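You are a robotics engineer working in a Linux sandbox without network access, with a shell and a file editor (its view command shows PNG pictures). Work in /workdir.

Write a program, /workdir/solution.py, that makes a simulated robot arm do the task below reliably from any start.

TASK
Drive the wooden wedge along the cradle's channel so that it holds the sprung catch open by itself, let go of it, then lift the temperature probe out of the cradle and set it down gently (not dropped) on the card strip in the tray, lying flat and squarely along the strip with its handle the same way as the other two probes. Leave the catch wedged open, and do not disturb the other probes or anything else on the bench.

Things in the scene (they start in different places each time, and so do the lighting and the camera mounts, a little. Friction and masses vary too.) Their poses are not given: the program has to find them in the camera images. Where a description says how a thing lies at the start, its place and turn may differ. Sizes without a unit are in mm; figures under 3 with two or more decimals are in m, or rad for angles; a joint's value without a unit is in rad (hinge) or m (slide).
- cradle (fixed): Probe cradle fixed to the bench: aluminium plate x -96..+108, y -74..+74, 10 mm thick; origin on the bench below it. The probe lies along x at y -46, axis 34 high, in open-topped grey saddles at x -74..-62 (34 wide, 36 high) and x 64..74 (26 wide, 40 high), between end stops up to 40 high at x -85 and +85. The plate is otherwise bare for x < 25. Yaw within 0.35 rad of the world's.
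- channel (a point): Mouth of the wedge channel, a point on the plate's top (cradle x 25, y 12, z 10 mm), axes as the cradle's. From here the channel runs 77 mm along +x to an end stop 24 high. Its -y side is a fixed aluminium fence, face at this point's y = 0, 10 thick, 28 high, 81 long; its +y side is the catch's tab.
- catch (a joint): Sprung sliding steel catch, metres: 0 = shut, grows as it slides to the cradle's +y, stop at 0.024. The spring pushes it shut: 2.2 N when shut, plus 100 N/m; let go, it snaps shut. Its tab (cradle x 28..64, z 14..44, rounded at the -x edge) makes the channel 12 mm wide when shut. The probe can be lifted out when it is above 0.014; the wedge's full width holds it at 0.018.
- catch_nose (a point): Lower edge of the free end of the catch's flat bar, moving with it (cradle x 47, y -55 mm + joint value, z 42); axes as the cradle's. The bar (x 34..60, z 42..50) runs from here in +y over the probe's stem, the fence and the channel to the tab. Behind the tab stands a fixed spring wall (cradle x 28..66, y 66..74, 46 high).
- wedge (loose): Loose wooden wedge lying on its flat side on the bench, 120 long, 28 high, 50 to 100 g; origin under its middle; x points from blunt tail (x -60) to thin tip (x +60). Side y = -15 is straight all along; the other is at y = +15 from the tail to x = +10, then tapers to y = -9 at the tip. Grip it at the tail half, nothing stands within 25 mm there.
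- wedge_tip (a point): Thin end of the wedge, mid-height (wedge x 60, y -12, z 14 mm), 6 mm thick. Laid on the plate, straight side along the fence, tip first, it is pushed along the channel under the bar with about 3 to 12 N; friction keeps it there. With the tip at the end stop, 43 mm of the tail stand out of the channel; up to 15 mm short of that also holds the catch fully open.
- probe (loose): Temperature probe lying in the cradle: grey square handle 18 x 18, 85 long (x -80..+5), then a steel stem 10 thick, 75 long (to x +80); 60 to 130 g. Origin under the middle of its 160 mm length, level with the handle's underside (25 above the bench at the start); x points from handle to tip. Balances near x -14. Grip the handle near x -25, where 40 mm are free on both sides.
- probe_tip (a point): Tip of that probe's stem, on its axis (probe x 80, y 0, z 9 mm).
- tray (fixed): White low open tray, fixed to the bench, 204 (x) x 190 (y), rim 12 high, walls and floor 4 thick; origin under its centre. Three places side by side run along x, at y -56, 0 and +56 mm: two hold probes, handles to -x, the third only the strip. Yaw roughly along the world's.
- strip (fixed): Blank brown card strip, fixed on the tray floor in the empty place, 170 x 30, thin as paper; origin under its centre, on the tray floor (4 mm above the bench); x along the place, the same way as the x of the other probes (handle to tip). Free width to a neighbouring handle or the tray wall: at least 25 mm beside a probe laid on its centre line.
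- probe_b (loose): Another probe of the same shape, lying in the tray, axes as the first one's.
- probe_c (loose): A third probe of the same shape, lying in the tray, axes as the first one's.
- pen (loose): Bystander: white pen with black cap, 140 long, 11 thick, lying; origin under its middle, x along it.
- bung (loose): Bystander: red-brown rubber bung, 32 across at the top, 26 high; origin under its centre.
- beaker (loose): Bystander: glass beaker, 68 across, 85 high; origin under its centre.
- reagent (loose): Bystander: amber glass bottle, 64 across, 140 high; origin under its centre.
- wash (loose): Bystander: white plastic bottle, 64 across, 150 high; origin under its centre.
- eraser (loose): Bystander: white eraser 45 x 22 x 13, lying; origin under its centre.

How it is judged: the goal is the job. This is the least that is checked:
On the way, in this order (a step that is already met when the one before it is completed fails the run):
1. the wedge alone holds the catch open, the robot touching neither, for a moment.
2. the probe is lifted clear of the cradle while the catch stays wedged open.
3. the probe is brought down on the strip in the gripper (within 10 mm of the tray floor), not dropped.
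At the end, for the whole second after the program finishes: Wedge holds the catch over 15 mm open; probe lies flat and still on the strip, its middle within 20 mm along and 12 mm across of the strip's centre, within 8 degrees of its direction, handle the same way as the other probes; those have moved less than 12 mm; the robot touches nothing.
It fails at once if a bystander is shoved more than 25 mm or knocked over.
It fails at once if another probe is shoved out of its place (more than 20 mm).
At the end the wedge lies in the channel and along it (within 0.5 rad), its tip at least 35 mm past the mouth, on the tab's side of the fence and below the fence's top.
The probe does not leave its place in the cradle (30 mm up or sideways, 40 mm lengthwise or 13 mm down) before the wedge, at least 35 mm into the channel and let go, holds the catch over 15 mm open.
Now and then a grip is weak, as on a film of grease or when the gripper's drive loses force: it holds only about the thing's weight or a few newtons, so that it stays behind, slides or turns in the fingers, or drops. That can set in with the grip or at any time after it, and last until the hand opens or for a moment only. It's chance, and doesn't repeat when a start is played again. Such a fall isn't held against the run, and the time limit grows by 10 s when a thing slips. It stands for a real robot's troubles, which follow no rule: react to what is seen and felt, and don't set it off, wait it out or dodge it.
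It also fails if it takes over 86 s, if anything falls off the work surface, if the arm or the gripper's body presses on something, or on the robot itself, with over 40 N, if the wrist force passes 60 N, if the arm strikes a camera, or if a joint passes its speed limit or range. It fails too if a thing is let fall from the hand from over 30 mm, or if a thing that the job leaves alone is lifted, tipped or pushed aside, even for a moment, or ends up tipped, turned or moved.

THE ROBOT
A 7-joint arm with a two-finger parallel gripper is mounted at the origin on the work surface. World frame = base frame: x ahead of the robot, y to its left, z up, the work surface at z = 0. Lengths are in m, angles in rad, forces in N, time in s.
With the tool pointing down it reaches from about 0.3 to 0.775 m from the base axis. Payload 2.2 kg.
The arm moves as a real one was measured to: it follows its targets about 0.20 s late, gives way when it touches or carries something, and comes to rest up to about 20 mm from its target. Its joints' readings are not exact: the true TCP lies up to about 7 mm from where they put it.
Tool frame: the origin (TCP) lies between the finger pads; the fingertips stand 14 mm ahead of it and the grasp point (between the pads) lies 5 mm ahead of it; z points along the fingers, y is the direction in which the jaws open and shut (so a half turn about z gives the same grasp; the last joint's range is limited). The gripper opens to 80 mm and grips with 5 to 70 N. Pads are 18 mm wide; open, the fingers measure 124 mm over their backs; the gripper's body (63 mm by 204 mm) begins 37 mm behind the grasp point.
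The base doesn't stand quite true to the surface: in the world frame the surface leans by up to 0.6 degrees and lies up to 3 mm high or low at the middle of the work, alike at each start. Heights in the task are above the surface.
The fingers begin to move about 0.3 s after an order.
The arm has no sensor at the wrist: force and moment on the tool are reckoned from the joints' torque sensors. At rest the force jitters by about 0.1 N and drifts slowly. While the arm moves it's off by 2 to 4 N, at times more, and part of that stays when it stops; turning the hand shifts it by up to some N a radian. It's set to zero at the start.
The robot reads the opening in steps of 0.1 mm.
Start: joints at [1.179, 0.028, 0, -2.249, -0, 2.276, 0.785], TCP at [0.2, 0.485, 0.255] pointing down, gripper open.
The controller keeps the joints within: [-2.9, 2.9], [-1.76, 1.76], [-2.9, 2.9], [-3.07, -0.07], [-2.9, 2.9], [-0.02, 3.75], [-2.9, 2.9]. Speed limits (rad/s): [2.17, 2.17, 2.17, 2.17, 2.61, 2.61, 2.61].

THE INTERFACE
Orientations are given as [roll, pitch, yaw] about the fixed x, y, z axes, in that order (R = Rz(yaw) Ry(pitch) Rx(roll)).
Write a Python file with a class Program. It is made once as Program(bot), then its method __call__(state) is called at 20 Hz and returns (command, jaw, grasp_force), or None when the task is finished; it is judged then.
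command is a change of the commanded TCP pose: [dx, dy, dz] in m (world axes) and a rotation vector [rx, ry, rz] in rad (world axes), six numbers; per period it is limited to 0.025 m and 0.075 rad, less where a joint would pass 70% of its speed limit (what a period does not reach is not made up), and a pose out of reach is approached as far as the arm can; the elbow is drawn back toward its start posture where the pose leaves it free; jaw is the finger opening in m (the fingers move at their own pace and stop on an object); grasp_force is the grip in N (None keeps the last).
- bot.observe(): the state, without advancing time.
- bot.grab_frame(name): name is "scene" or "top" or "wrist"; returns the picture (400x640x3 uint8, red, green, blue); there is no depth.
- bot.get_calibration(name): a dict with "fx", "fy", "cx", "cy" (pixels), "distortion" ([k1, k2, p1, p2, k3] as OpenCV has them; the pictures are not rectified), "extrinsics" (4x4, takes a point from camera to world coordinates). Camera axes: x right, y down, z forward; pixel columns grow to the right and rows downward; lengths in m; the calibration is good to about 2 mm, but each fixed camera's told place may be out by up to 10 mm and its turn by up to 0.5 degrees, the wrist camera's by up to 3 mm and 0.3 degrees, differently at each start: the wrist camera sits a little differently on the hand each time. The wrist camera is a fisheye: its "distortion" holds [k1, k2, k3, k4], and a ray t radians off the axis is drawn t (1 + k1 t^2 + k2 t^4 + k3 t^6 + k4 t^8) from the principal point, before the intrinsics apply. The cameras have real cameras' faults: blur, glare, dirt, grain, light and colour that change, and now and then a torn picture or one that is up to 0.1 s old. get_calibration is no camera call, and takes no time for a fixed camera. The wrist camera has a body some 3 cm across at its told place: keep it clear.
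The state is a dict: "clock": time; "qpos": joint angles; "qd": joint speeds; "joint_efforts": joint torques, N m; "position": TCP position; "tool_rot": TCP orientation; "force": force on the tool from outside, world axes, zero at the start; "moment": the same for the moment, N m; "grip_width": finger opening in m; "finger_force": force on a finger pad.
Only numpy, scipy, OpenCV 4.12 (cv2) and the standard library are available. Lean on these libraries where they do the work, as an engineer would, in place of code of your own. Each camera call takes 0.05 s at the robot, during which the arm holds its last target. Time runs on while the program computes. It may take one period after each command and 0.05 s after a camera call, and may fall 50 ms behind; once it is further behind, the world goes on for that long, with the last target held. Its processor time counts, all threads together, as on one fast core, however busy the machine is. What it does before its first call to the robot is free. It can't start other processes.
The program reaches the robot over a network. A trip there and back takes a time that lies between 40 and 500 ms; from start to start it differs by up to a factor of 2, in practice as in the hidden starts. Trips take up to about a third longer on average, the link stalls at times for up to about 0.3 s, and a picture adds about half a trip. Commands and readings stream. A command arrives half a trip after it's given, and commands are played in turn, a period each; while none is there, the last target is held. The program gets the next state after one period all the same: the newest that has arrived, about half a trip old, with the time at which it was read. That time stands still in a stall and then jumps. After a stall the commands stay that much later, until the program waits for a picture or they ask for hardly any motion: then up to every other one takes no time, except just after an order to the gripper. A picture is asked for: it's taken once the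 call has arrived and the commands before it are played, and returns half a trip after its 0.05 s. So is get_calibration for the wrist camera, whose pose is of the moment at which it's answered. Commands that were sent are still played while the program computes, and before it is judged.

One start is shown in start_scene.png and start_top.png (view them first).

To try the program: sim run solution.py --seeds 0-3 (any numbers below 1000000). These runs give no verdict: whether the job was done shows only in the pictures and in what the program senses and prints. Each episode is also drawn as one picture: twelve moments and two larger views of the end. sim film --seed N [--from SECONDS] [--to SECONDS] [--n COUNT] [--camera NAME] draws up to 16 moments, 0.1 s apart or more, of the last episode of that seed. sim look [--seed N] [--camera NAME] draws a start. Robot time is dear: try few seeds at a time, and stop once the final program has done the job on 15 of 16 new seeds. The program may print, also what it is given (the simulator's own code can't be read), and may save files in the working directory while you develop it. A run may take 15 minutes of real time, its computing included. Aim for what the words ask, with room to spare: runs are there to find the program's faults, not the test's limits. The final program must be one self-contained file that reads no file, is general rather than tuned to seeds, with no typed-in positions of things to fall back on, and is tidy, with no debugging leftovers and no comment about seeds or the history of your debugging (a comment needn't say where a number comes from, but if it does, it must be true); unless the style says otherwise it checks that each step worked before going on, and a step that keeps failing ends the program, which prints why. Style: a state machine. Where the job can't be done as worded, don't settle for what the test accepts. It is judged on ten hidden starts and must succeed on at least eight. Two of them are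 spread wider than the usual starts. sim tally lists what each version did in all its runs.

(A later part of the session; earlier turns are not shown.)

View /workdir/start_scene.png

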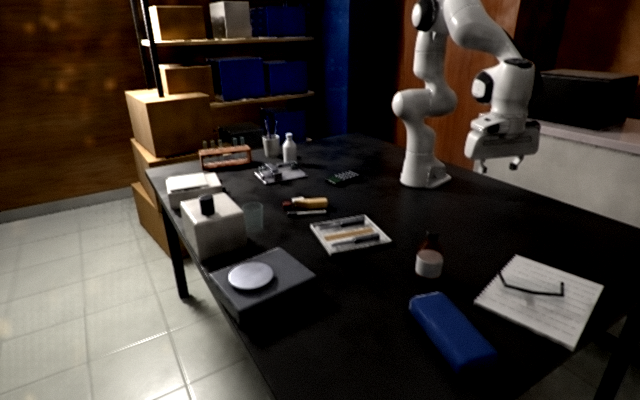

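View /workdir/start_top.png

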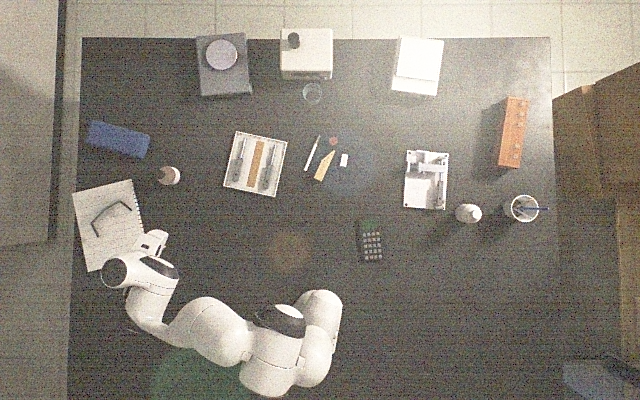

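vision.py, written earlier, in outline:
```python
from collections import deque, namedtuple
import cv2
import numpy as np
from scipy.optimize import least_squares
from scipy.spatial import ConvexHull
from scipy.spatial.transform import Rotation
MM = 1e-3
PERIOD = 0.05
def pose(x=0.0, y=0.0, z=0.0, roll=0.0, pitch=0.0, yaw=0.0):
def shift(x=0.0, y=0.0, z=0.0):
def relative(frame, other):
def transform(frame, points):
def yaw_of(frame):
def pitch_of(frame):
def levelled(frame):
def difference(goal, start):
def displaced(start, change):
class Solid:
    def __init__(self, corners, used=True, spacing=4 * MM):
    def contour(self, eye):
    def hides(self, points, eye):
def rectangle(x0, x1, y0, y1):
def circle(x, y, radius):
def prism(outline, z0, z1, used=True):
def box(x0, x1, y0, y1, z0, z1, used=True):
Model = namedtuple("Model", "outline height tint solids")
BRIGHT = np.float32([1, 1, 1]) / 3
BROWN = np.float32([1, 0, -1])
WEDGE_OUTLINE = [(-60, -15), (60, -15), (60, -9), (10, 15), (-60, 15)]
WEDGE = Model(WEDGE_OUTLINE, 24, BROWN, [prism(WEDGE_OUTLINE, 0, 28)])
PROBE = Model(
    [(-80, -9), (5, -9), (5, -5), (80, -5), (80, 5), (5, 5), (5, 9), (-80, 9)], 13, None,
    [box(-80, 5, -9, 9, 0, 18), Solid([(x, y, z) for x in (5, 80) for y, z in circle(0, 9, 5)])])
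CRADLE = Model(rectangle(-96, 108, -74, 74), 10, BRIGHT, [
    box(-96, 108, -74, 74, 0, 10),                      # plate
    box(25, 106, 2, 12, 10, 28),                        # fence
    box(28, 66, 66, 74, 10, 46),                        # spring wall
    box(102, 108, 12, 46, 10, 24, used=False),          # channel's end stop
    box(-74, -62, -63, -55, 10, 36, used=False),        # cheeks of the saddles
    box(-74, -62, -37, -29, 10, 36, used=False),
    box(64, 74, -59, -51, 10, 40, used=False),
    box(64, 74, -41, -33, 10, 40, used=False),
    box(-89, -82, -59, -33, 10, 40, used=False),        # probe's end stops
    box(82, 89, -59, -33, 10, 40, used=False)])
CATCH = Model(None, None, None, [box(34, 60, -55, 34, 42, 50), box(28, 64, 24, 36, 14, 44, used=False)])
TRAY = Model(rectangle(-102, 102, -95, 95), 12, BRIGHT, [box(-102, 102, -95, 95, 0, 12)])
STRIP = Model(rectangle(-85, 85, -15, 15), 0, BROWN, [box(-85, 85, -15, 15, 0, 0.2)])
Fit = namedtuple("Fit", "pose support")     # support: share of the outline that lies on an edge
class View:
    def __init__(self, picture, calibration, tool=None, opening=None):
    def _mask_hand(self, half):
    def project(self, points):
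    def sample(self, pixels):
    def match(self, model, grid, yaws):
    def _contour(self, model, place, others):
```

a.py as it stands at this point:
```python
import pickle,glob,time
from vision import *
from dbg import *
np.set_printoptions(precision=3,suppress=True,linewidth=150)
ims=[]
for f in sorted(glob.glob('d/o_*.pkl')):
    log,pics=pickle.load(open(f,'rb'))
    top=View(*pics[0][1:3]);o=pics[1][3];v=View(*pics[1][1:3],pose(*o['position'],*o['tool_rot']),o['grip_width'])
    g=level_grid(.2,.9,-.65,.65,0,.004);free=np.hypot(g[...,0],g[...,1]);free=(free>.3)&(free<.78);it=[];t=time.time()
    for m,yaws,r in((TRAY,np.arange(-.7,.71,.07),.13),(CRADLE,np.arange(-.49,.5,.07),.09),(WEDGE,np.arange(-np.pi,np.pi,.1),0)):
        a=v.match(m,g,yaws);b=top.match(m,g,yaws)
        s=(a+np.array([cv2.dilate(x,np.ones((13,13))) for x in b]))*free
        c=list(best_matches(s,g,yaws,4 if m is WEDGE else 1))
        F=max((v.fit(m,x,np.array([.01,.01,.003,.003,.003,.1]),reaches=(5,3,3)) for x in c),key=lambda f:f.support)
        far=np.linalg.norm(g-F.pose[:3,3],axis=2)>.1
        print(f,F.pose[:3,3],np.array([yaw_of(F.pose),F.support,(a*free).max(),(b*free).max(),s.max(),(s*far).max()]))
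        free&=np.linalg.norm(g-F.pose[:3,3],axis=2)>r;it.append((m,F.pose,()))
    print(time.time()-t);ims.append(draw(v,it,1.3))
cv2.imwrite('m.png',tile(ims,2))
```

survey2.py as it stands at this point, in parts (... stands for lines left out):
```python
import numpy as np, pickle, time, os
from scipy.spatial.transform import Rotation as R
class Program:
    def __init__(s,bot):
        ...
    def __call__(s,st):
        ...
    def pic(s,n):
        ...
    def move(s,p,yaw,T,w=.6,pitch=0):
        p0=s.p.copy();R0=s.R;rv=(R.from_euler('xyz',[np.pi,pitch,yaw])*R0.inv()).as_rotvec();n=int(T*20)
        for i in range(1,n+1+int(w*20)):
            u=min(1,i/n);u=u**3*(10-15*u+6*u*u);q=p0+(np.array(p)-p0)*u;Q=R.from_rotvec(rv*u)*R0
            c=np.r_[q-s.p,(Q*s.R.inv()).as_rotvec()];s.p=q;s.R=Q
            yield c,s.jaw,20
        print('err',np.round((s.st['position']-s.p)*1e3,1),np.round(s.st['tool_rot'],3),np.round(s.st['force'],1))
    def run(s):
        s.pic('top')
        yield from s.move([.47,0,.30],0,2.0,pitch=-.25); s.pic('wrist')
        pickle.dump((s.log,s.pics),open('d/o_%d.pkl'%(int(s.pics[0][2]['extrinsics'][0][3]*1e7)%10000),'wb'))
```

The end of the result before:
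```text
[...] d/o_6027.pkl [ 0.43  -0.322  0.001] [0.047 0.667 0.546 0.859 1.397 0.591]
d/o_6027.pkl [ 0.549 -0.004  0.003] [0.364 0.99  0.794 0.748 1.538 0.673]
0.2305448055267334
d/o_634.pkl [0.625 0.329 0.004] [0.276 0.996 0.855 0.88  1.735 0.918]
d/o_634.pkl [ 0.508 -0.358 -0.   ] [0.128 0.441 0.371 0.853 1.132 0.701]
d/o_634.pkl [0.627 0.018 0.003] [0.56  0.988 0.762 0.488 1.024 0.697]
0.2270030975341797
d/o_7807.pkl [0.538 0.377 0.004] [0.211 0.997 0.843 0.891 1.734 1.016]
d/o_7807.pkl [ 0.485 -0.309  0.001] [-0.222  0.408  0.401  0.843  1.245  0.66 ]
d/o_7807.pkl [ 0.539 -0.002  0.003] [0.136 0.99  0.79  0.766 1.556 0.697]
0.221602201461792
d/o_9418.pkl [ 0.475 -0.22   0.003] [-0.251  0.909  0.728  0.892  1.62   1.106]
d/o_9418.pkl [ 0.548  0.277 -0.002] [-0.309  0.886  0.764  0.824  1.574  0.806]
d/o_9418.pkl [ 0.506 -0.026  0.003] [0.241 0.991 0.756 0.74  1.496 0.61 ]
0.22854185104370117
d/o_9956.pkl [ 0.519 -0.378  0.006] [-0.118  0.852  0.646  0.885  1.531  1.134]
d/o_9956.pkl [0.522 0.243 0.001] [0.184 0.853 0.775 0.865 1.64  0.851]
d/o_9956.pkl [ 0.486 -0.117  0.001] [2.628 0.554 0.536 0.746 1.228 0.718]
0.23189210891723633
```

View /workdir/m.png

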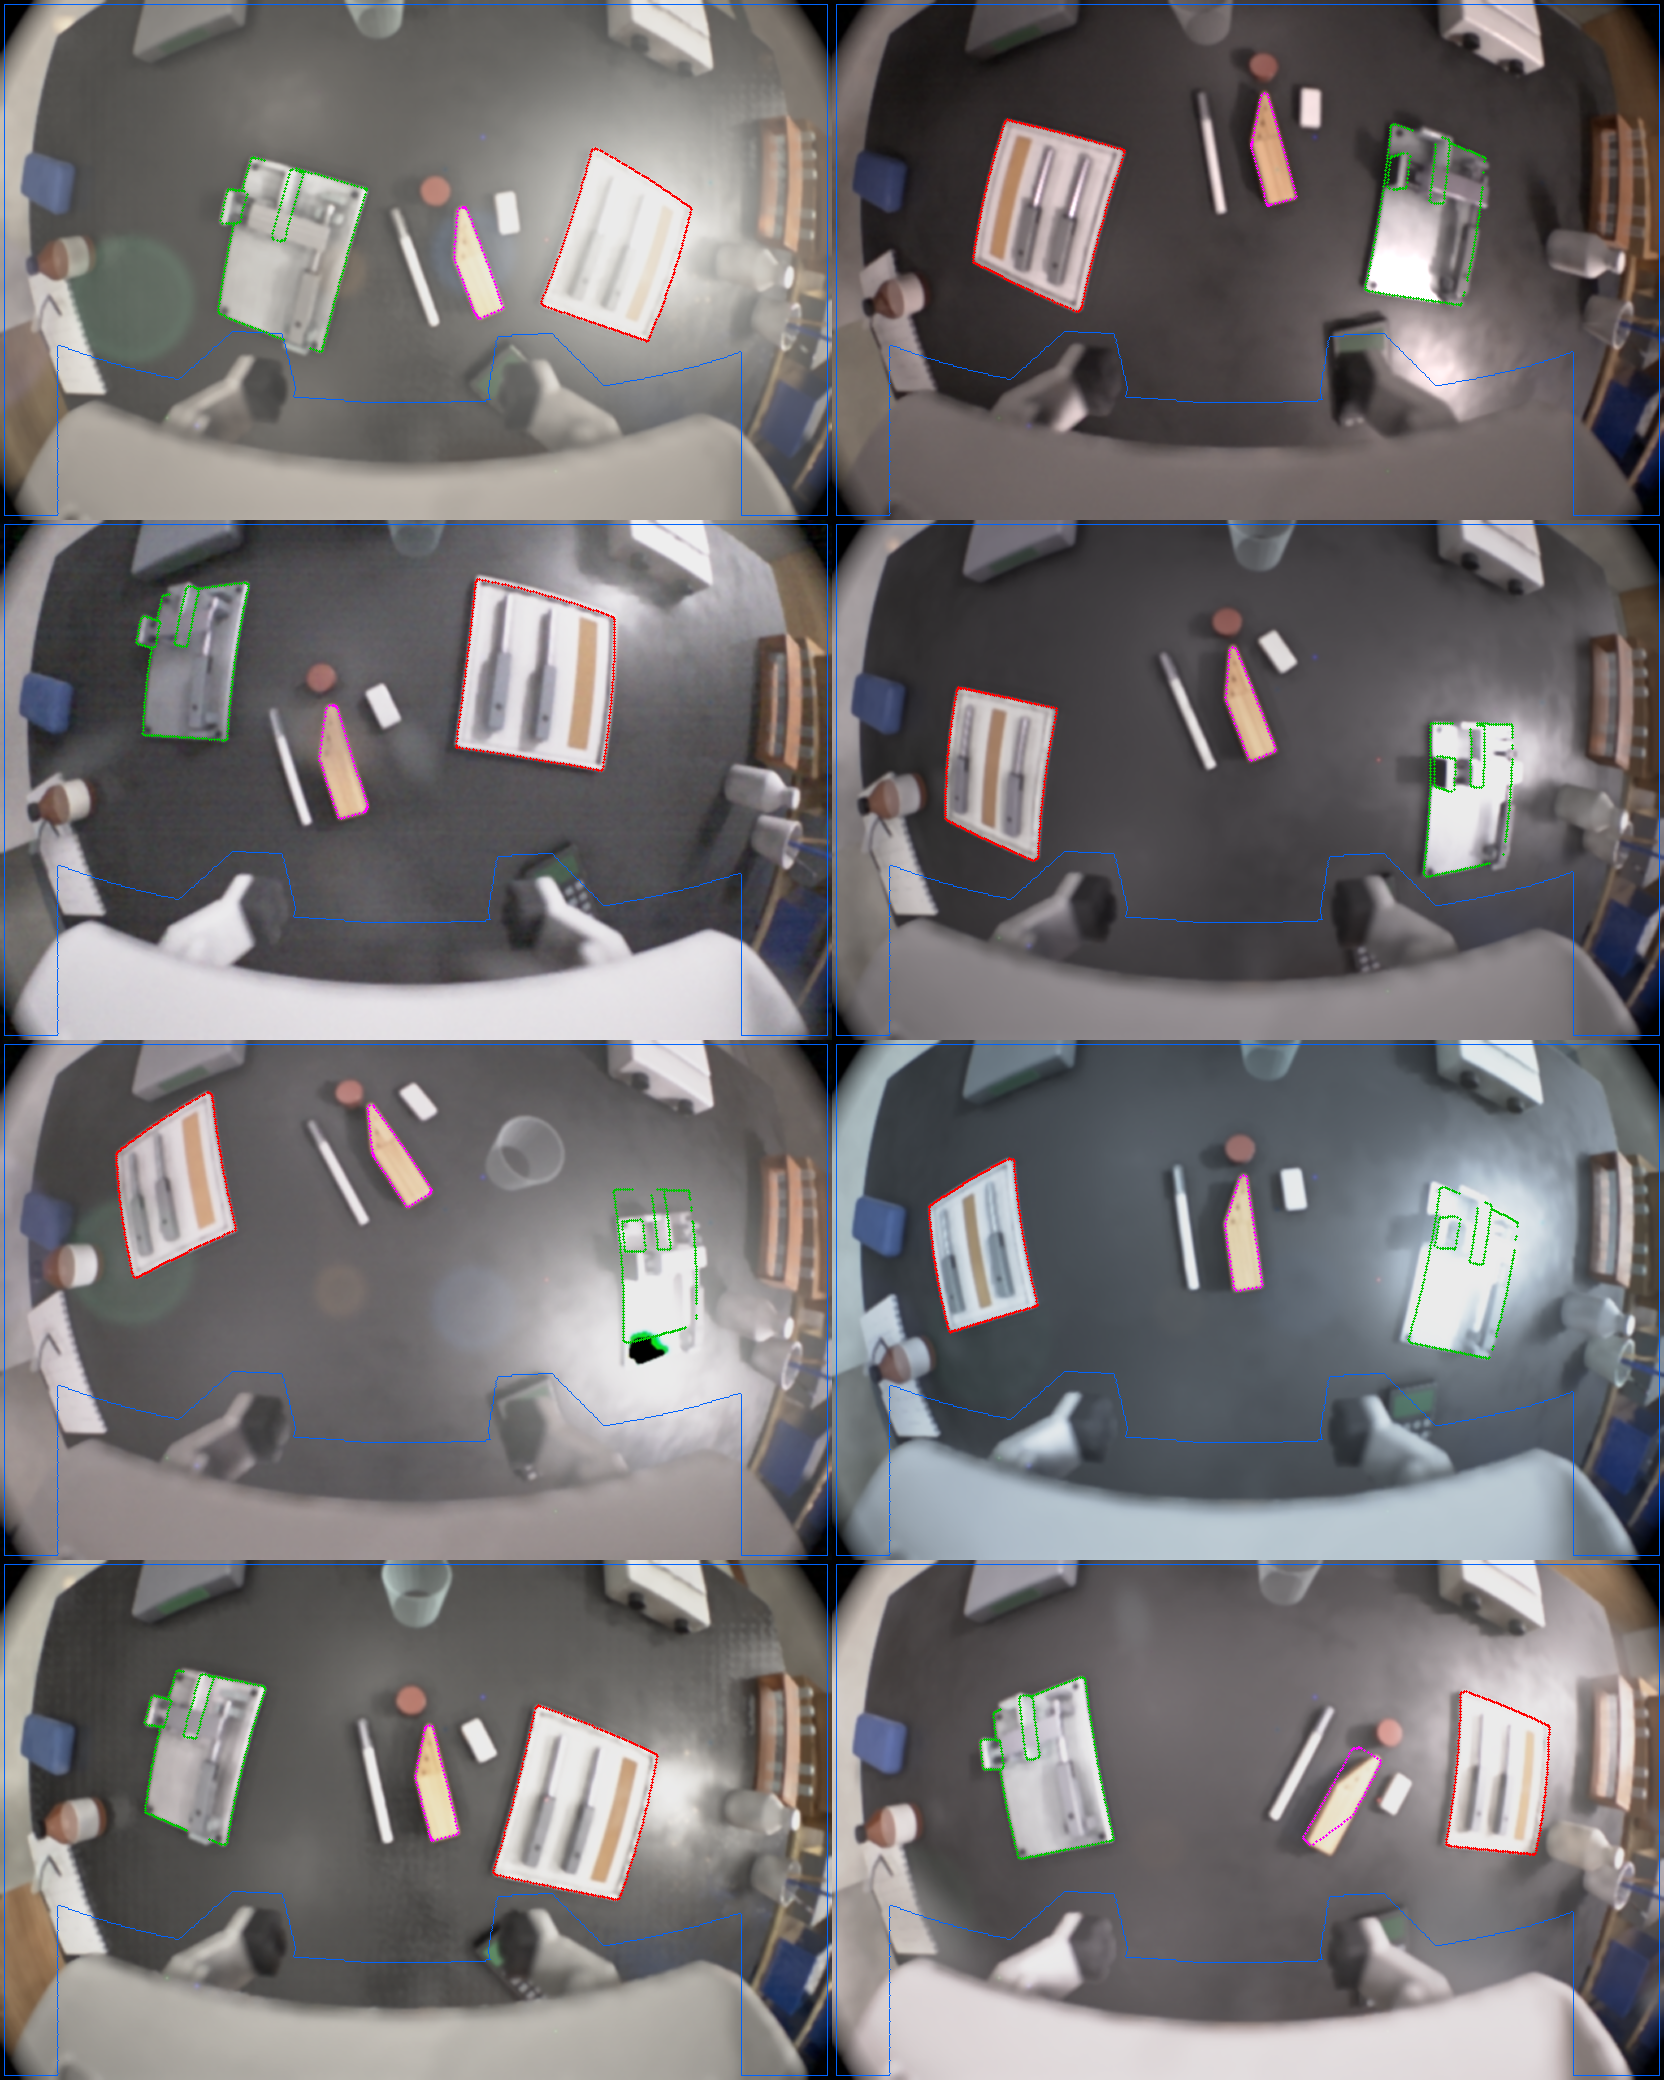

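```bash
cd /workdir; python3 - <<'E'
s=open('survey2.py').read()
s=s[:s.index("    def run")]+'''    def run(s):
        p=np.array([.5,.25,.2])
        yield from s.move(p,0,2.0,1.2)
        for ax in range(3):
            for d in (30,2,2,-2,-2,-2,-2,-4,-30,8):
                p[ax]+=d*1e-3
                yield from s.move(p,0,.8 if abs(d)>10 else .2,.8)
        pickle.dump((s.log,s.pics),open('d/id.pkl','wb'))
'''
open('survey3.py','w').write(s)
E
sim run survey3.py --seeds 3
cat > plot.py <<'E'
import cv2,numpy as np
def plot(t,rows,f='m.png',W=1600,H=220):
    out=[]
    for name,Y in rows:
        Y=np.array(Y).reshape(len(t),-1);im=np.full((H,W,3),255,'uint8');lo,hi=Y.min(),Y.max()+1e-9
        X=lambda a:(60+(a-t[0])/(t[-1]-t[0])*(W-70));V=lambda a:(H-15-(a-lo)/(hi-lo)*(H-30))
        for g in np.linspace(lo,hi,5): cv2.line(im,(60,int(V(g))),(W,int(V(g))),(220,)*3);cv2.putText(im,'%.1f'%g,(2,int(V(g))+4),0,.4,0)
        if lo<0<hi: cv2.line(im,(60,int(V(0))),(W,int(V(0))),(100,)*3)
        for g in range(int(t[0])+1,int(t[-1])+1): cv2.line(im,(int(X(g)),0),(int(X(g)),H),(230,)*3);cv2.putText(im,str(g),(int(X(g))-5,H-2),0,.35,0)
        for k in range(Y.shape[1]): cv2.polylines(im,[np.int32(np.c_[X(np.array(t)),V(Y[:,k])])],0,[(0,0,255),(0,160,0),(255,0,0),(0,160,200),(200,0,200),(160,160,0),(0,0,0)][k],1,cv2.LINE_AA)
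        cv2.putText(im,name,(70,14),0,.5,0);out.append(im)
    cv2.imwrite(f,np.vstack(out))
E
cat > a.py <<'E'
import pickle
from vision import *
from plot import plot
log,_=pickle.load(open('d/id.pkl','rb'));log=log[55:]
t=np.arange(len(log))*.05
P=np.array([l[0]['position'] for l in log]);C=np.array([l[1] for l in log]);Q=np.array([l[0]['qpos'] for l in log])
rot=[Rotation.from_matrix(pose(0,0,0,*l[0]['tool_rot'])[:3,:3]@l[2].T).as_rotvec()*1e3 for l in log]
plot(t,[(n,np.c_[P[:,i]-C[0,i],C[:,i]-C[0,i]]*1e3) for i,n in enumerate('xyz')]+[('rot',rot),('q',(Q-Q[10])*1e3),('F',[l[0]['force'] for l in log])])
E
python3 a.py
```

View /workdir/m.png

```text
seed 3: ran (38.2 s)
  peaks (forces smoothed over 0.04 s; joint_speed as a share of its limit): {'wrist_N': 0.85, 'joint_speed': 0.19}
  printed:
    err [-6.3 -2.1 -1.2] [3.137 0.007 0.012] [ 0.5 -3.2 -2.6]
    err [-5.1  0.6 -2.1] [-3.133 -0.008 -0.007] [-2.5 -2.2 -0.8]
    err [-5.2  0.3 -1.7] [-3.132e+00 -8.000e-03 -2.000e-03] [ 0.8 -1.2 -2.5]
    err [-5.2  0.2 -1.8] [-3.132e+00 -8.000e-03  1.000e-03] [ 0.5 -0.5  0.3]
    err [-3.5  0.7 -1.9] [-3.132 -0.007  0.006] [ 0.2 -2.3 -1.1]
    err [-1.9  1.3 -2. ] [-3.132 -0.007  0.009] [ 0.3 -2.3 -2.5]
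    err [-0.3  2.  -2.1] [-3.132 -0.006  0.009] [-0.9 -2.  -2.3]
    err [ 1.3  2.8 -2.1] [-3.132 -0.006  0.009] [-0.8 -2.6 -3.1]
    err [ 2.6  3.4 -4.2] [-3.134e+00 -1.000e-03  9.000e-03] [-1.  -2.1 -3.7]
    err [ 2.4  1.2 -4.7] [3.141 0.021 0.007] [-0.3 -1.2 -3.5]
    err [-5.1  1.5 -4.5] [-3.141  0.018  0.007] [-0.7 -0.8 -2.3]
    err [-4.9 -3.6 -1. ] [-3.134  0.005  0.007] [ 2.7 -2.6 -0.8]
    err [-5.  -3.3 -1. ] [-3.134  0.004  0.007] [-1.3 -2.3 -2.5]
    err [-5.  -3.  -1.1] [-3.133  0.004  0.008] [ 0.2 -1.3 -2.1]
    err [-5. -1. -1.] [-3.133  0.004  0.008] [ 0.4 -1.7 -2.1]
    err [-4.7  0.3 -1.1] [-3.133  0.004  0.006] [ 0.5 -2.6 -2.2]
    err [-3.9  1.  -1.1] [-3.134e+00  3.000e-03  4.000e-03] [ 0.1 -1.7 -3.3]
    err [-3.2  1.8 -1.1] [-3.134e+00  3.000e-03  2.000e-03] [ 0.9 -2.5 -2.3]
    err [-1.9  3.4 -1.1] [-3.135e+00  2.000e-03 -3.000e-03] [-0.5 -2.  -1.7]
    err [ 1.5  4.8 -5.2] [ 3.138  0.014 -0.017] [-0.5 -0.9 -2. ]
    err [-0.1  0.1 -5.2] [ 3.139  0.014 -0.01 ] [-0.4 -0.9 -1.9]
    err [ 0.5  0.7 -6.3] [-3.134 -0.004 -0.01 ] [ 0.7 -2.5 -2.5]
    err [ 0.2  0.8 -8.2] [-3.134e+00 -3.000e-03 -9.000e-03] [-0.  -4.  -3.4]
    err [ 0.2  1.  -8. ] [-3.134e+00 -3.000e-03 -9.000e-03] [ 0.8 -1.6 -3.1]
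    err [ 0.2  1.  -6. ] [-3.134e+00 -3.000e-03 -9.000e-03] [ 0.9 -1.4 -2.5]
    err [ 0.2  1.1 -4. ] [-3.134e+00 -3.000e-03 -9.000e-03] [ 1.  -1.4 -2.5]
    err [ 0.2  1.1 -2. ] [-3.134 -0.004 -0.009] [ 0.9 -1.6 -2.5]
    err [ 0.1  1.1 -0.2] [-3.134e+00 -3.000e-03 -9.000e-03] [ 1.  -1.5 -1.7]
    err [-0.8  0.6 -0.2] [-3.137e+00  3.000e-03 -9.000e-03] [ 0.3 -0.9 -3. ]
    err [-2.2 -0.3 -0.4] [ 3.139  0.015 -0.009] [-0.7 -2.7 -0.8]
    err [-1.8 -0.1 -6.5] [ 3.14   0.012 -0.009] [-1.  -0.8 -1.5]
seed 3 drawn, picture: /workdir/pics/film_11_3.png
1 run
```

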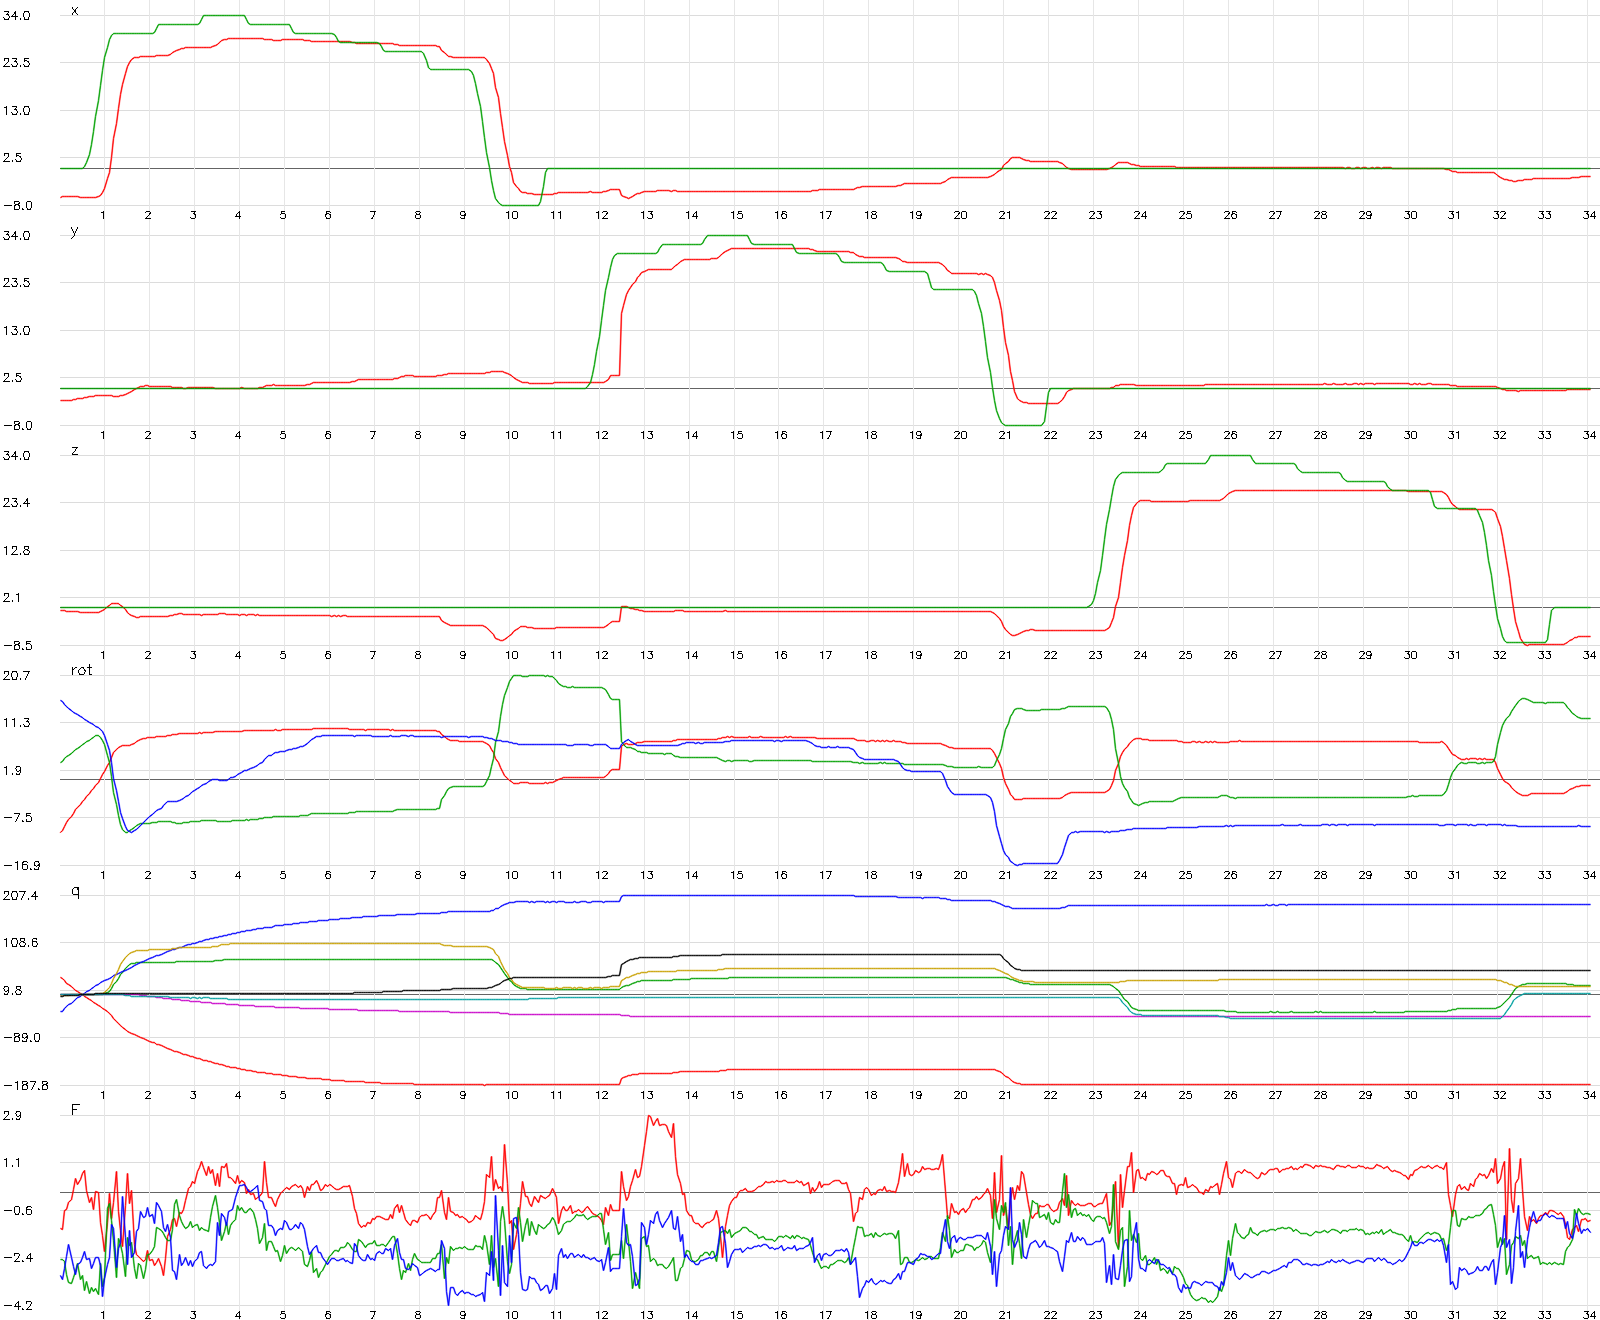

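```bash
cd /workdir; cat > kin.py <<'E'
from vision import *
LINKS = [pose(x=a, roll=np.radians(twist)) @ pose(z=d) for a, d, twist in (
    (0, 0.333, 0), (0, 0, -90), (0, 0.316, 90), (0.0825, 0, 90),
    (-0.0825, 0.384, -90), (0, 0, 90), (0.088, 0, 90))]
def fk(q,tz=.2104):
    T=np.eye(4);fr=[]
    for L,a in zip(LINKS,q):
        c,s=np.cos(a),np.sin(a);T=T@L@np.array([[c,-s,0,0],[s,c,0,0],[0,0,1,0],[0,0,0,1]]);fr.append(T)
    T=T@pose(z=tz,yaw=-np.pi/4);fr=np.array(fr)
    return T,np.vstack([np.cross(fr[:,:3,2],T[:3,3]-fr[:,:3,3]).T,fr[:,:3,2].T])
E
cat > a.py <<'E'
import pickle
from kin import *
from plot import plot
np.set_printoptions(precision=4,suppress=True,linewidth=150)
rows=[[] for _ in range(7)]
for f,lag in(('d/id.pkl',0),('d/s_383.pkl',0)):
  log,_=pickle.load(open(f,'rb'))
  for l in log[::300]: X=relative(fk(l[0]['qpos'])[0],pose(*l[0]['position'],*l[0]['tool_rot']));print(difference(X,np.eye(4)))
  tz=.2104+X[2,3]
  q0=np.array([1.179,0.028,0,-2.249,0,2.276,0.785]);q=q0.copy();T0=fk(q,tz)[0];print(T0[:3,3])
  E=[]
  for st,p,Rm in log:
    G=np.eye(4);G[:3,3]=T0[:3,3]+p-log[0][1];G[:3,:3]=Rm@log[0][2].T@T0[:3,:3]
    for it in range(2):
        T,J=fk(q,tz);Ji=np.linalg.pinv(J);q=q+Ji@difference(G,T)+(it==0)*.025*(np.eye(7)-Ji@J)@(q0-q)
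    E.append(q)
  E=np.array(E);Q=np.array([l[0]['qpos'] for l in log])
  for j in range(7): rows[j]+=list(np.clip((E[:-7,j]-Q[7:,j])*1e3,-25,25))
plot(np.arange(len(rows[0]))*.05,[(str(j+1),r) for j,r in enumerate(rows)],H=190)
E
python3 a.py
```

View /workdir/m.png

```text
[-0.     -0.     -0.0048  0.      0.      0.    ]
[-0.     -0.     -0.0048  0.     -0.      0.    ]
[-0.     -0.     -0.0048  0.     -0.      0.    ]
[0.2004 0.485  0.2545]
[ 0.     -0.     -0.0048  0.     -0.      0.    ]
[0.2004 0.485  0.2545]
```

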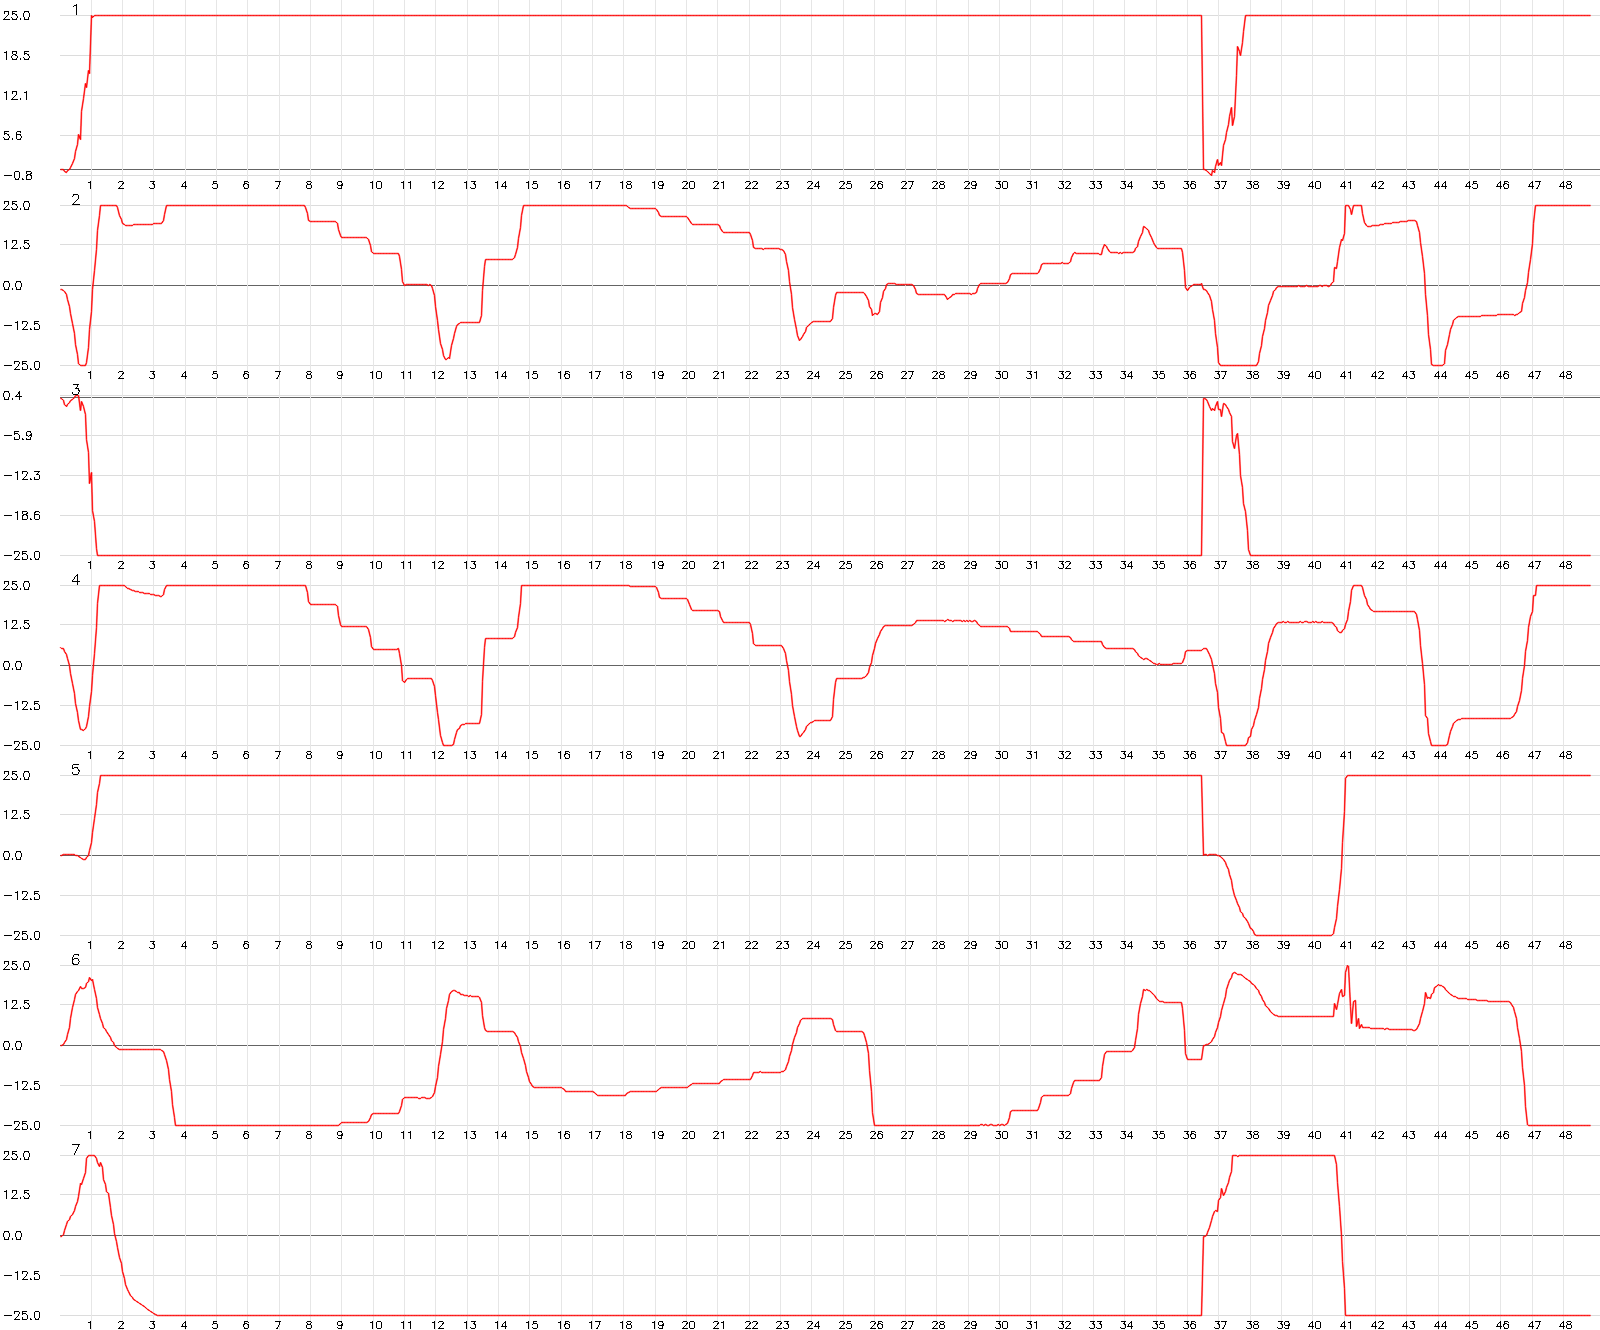

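```bash
cd /workdir; cat > a.py <<'E'
import pickle
from kin import *
from plot import plot
np.set_printoptions(precision=4,suppress=True,linewidth=150)
log,_=pickle.load(open('d/id.pkl','rb'));tz=.2152
Q=np.array([l[0]['qpos'] for l in log]);print(Q[[20,40,60,100,200,400,700]])
def emu(w):
  q0=np.array([1.179,0.028,0,-2.249,0,2.276,0.785]);q=q0.copy();T0=fk(q,tz)[0]
  T0=pose(*log[0][0]['position'],*log[0][0]['tool_rot']);E=[]
  for st,p,Rm in log:
    G=np.eye(4);G[:3,3]=p;G[:3,:3]=Rm
    for it in range(2):
        T,J=fk(q,tz);Ji=np.linalg.pinv(J);q=q+Ji@difference(G,T)+(it==0)*(np.eye(7)-Ji@J)@(w*(q0-q))
    E.append(q)
  return np.array(E)
best=None
for m in ([0,0,1,0,0,0,0],[0,1,1,1,1,1,0],[0,1,1,1,1,1,1]):
  for k in (.04,.05,.06):
    E=emu(np.array(m)*k);e=np.abs(E[:-7]-Q[7:]).mean();print(m,k,e)
    if best is None or e<best[0]:best=e,E
E=best[1]
plot(np.arange(len(E)-7)*.05,[(str(j+1),np.c_[np.clip((E[:-7,j]-Q[7:,j])*1e3,-25,25),np.clip(np.diff(Q[6:,j])*2e4,-10,10)]) for j in range(7)],H=190)
E
python3 a.py
```

View /workdir/m.png

```text
[[ 1.1034  0.0294 -0.0697 -2.2907 -0.      2.2954  0.86  ]
 [ 0.7562  0.1643 -0.2716 -2.2249  0.0486  2.3739  1.1596]
 [ 0.6748  0.1985 -0.2118 -2.1883  0.0536  2.3739  1.1997]
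 [ 0.5521  0.2656 -0.1106 -2.0946  0.0474  2.3693  1.2027]
 [ 0.4732  0.2724 -0.0297 -2.0818  0.0203  2.3639  1.207 ]
 [ 0.5017  0.234   0.0117 -2.1333  0.0089  2.368   1.2857]
 [ 0.4716  0.1937 -0.0076 -2.1656  0.0089  2.3474  1.2523]]
[0, 0, 1, 0, 0, 0, 0] 0.04 0.014857081050474393
[0, 0, 1, 0, 0, 0, 0] 0.05 0.016696228007718146
[0, 0, 1, 0, 0, 0, 0] 0.06 0.017956142865231842
[0, 1, 1, 1, 1, 1, 0] 0.04 0.01578383667007886
[0, 1, 1, 1, 1, 1, 0] 0.05 0.01740878511594721
[0, 1, 1, 1, 1, 1, 0] 0.06 0.018509659977005374
[0, 1, 1, 1, 1, 1, 1] 0.04 0.02940649065557216
[0, 1, 1, 1, 1, 1, 1] 0.05 0.029044181685073337
[0, 1, 1, 1, 1, 1, 1] 0.06 0.029230108095127102
```

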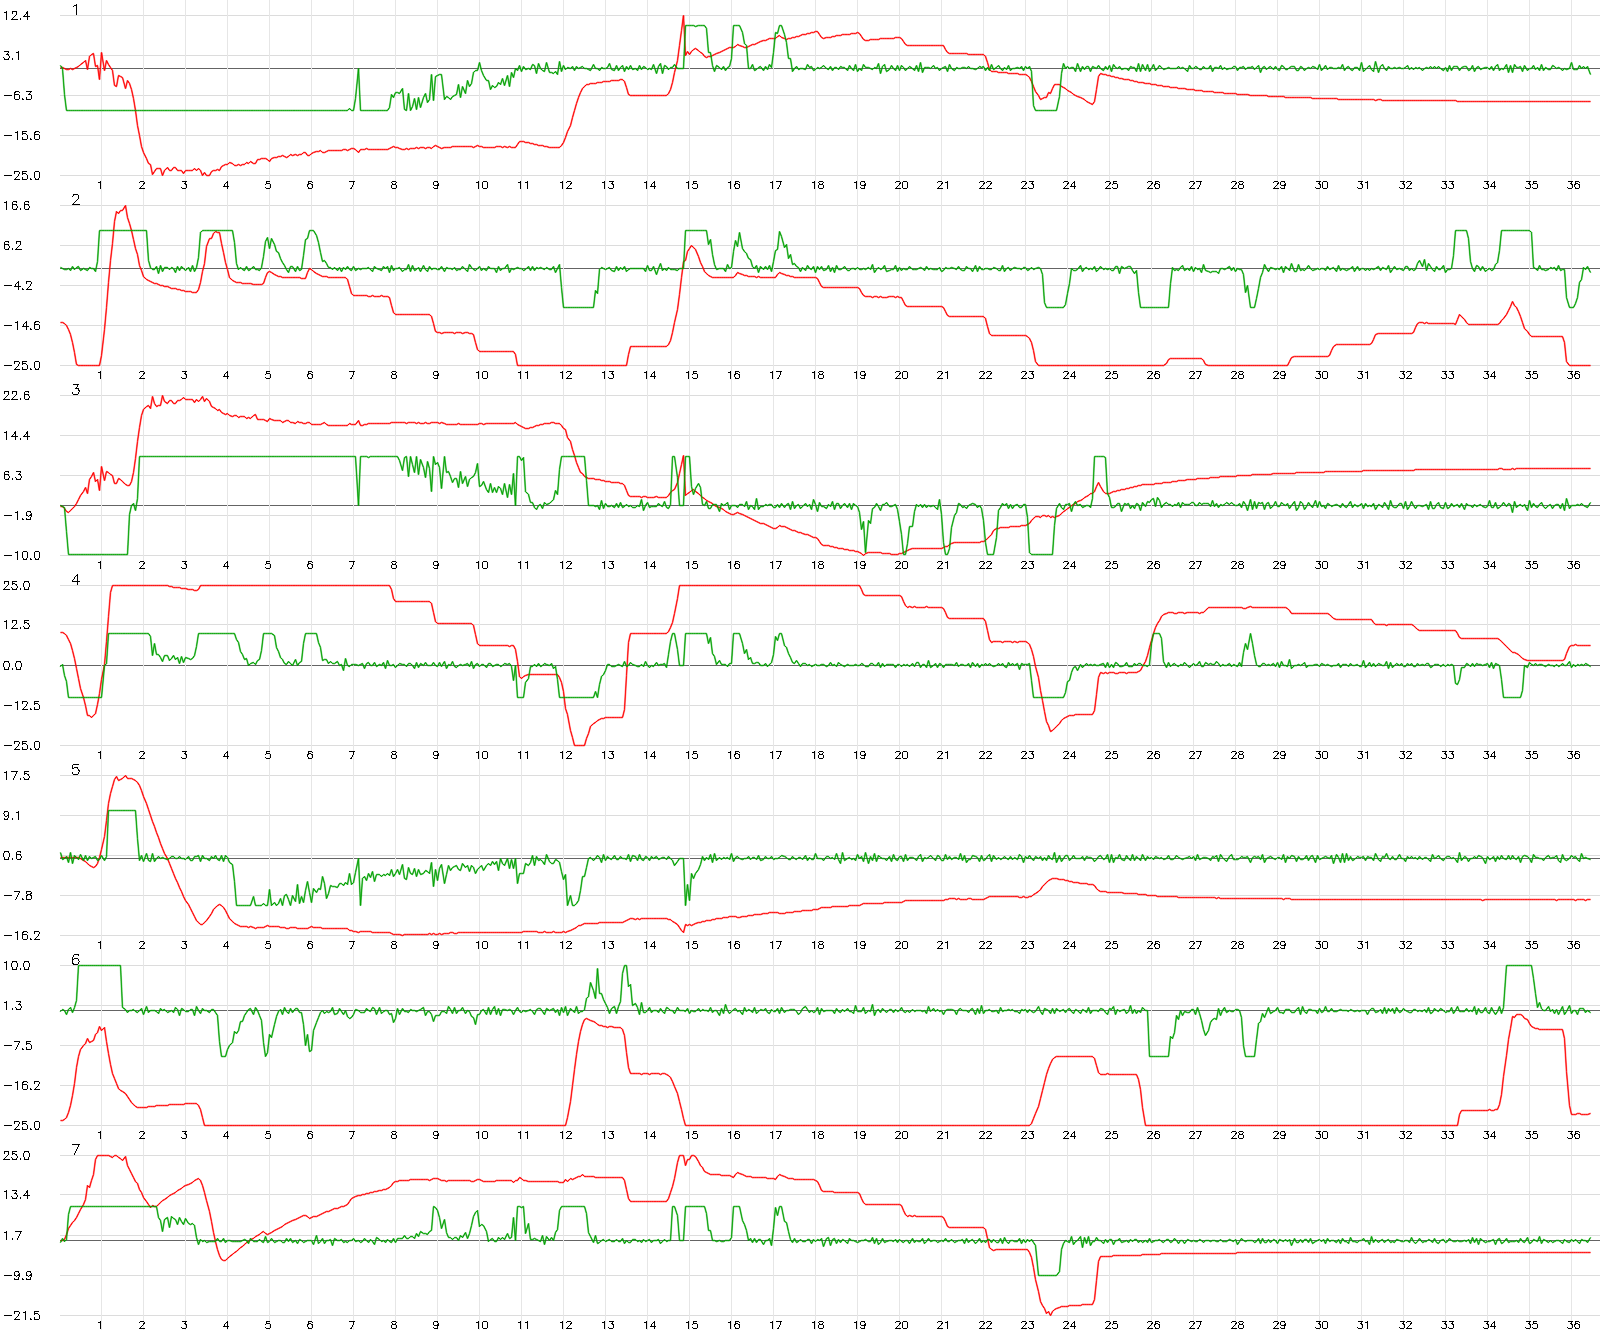

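```bash
cd /workdir; cat > a.py <<'E'
import pickle
from kin import *
from plot import plot
np.set_printoptions(precision=3,suppress=True,linewidth=150)
log,_=pickle.load(open('d/id.pkl','rb'));tz=.2056
Q=np.array([l[0]['qpos'] for l in log]);t=np.array([l[0]['clock'] for l in log])
def emu(k):
  q0=np.array([1.179,0.028,0,-2.249,0,2.276,0.785]);q=q0.copy();T0=levelled(fk(q,tz)[0]@pose(roll=np.pi))@pose(roll=np.pi);E=[];Js=[]
  for st,p,Rm in log:
    G=np.eye(4);G[:3,3]=T0[:3,3]+p-log[0][1];G[:3,:3]=Rm@log[0][2].T@T0[:3,:3]
    for it in range(2):
        T,J=fk(q,tz);Ji=np.linalg.pinv(J);q=q+Ji@difference(G,T)+(it==0)*(np.eye(7)-Ji@J)[:,2]*-k*q[2]
    E.append(q);Js.append(J)
  return np.array(E),np.array(Js)
for k in (.03,.035,.04,.045):
    E,J=emu(k);print(k,np.abs(E[:-7]-Q[7:])[:200].mean(0)*1e3)
E,J=emu(.04);d=3
Kq=np.diag([40,30,50,25,35,25,10.]);Kx=np.diag([750,750,750,15,15,15.]);Dq=np.diag([4,6,5,5,3,2,1.]);Dx=np.diag([37,37,37,2,2,2.])
JT=J.transpose(0,2,1);V=np.array([l[0]['qd'] for l in log])
tau=np.einsum('nij,nj->ni',(JT@Kx@J+Kq)[:-d],E[:-d]-Q[d:])-np.einsum('nij,nj->ni',(JT@Dx@J+Dq)[:-d],V[d:])
plot(np.arange(len(E)-d)*.05,[(str(j+1),np.c_[np.clip(tau[:,j],-4,4),np.clip(np.diff(Q[d-1:,j])*1e3,-.5,.5)]) for j in range(7)],H=200)
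E
python3 a.py
```

View /workdir/m.png

```text
0.03 [10.941 10.189 10.545 22.917  7.896 16.703 11.419]
0.035 [ 3.853  9.838  3.752 22.887 11.49  16.667 13.475]
0.04 [13.831  9.574 14.761 22.866 14.585 16.65  15.681]
0.045 [22.572  9.37  24.02  22.85  17.155 16.645 17.828]
```

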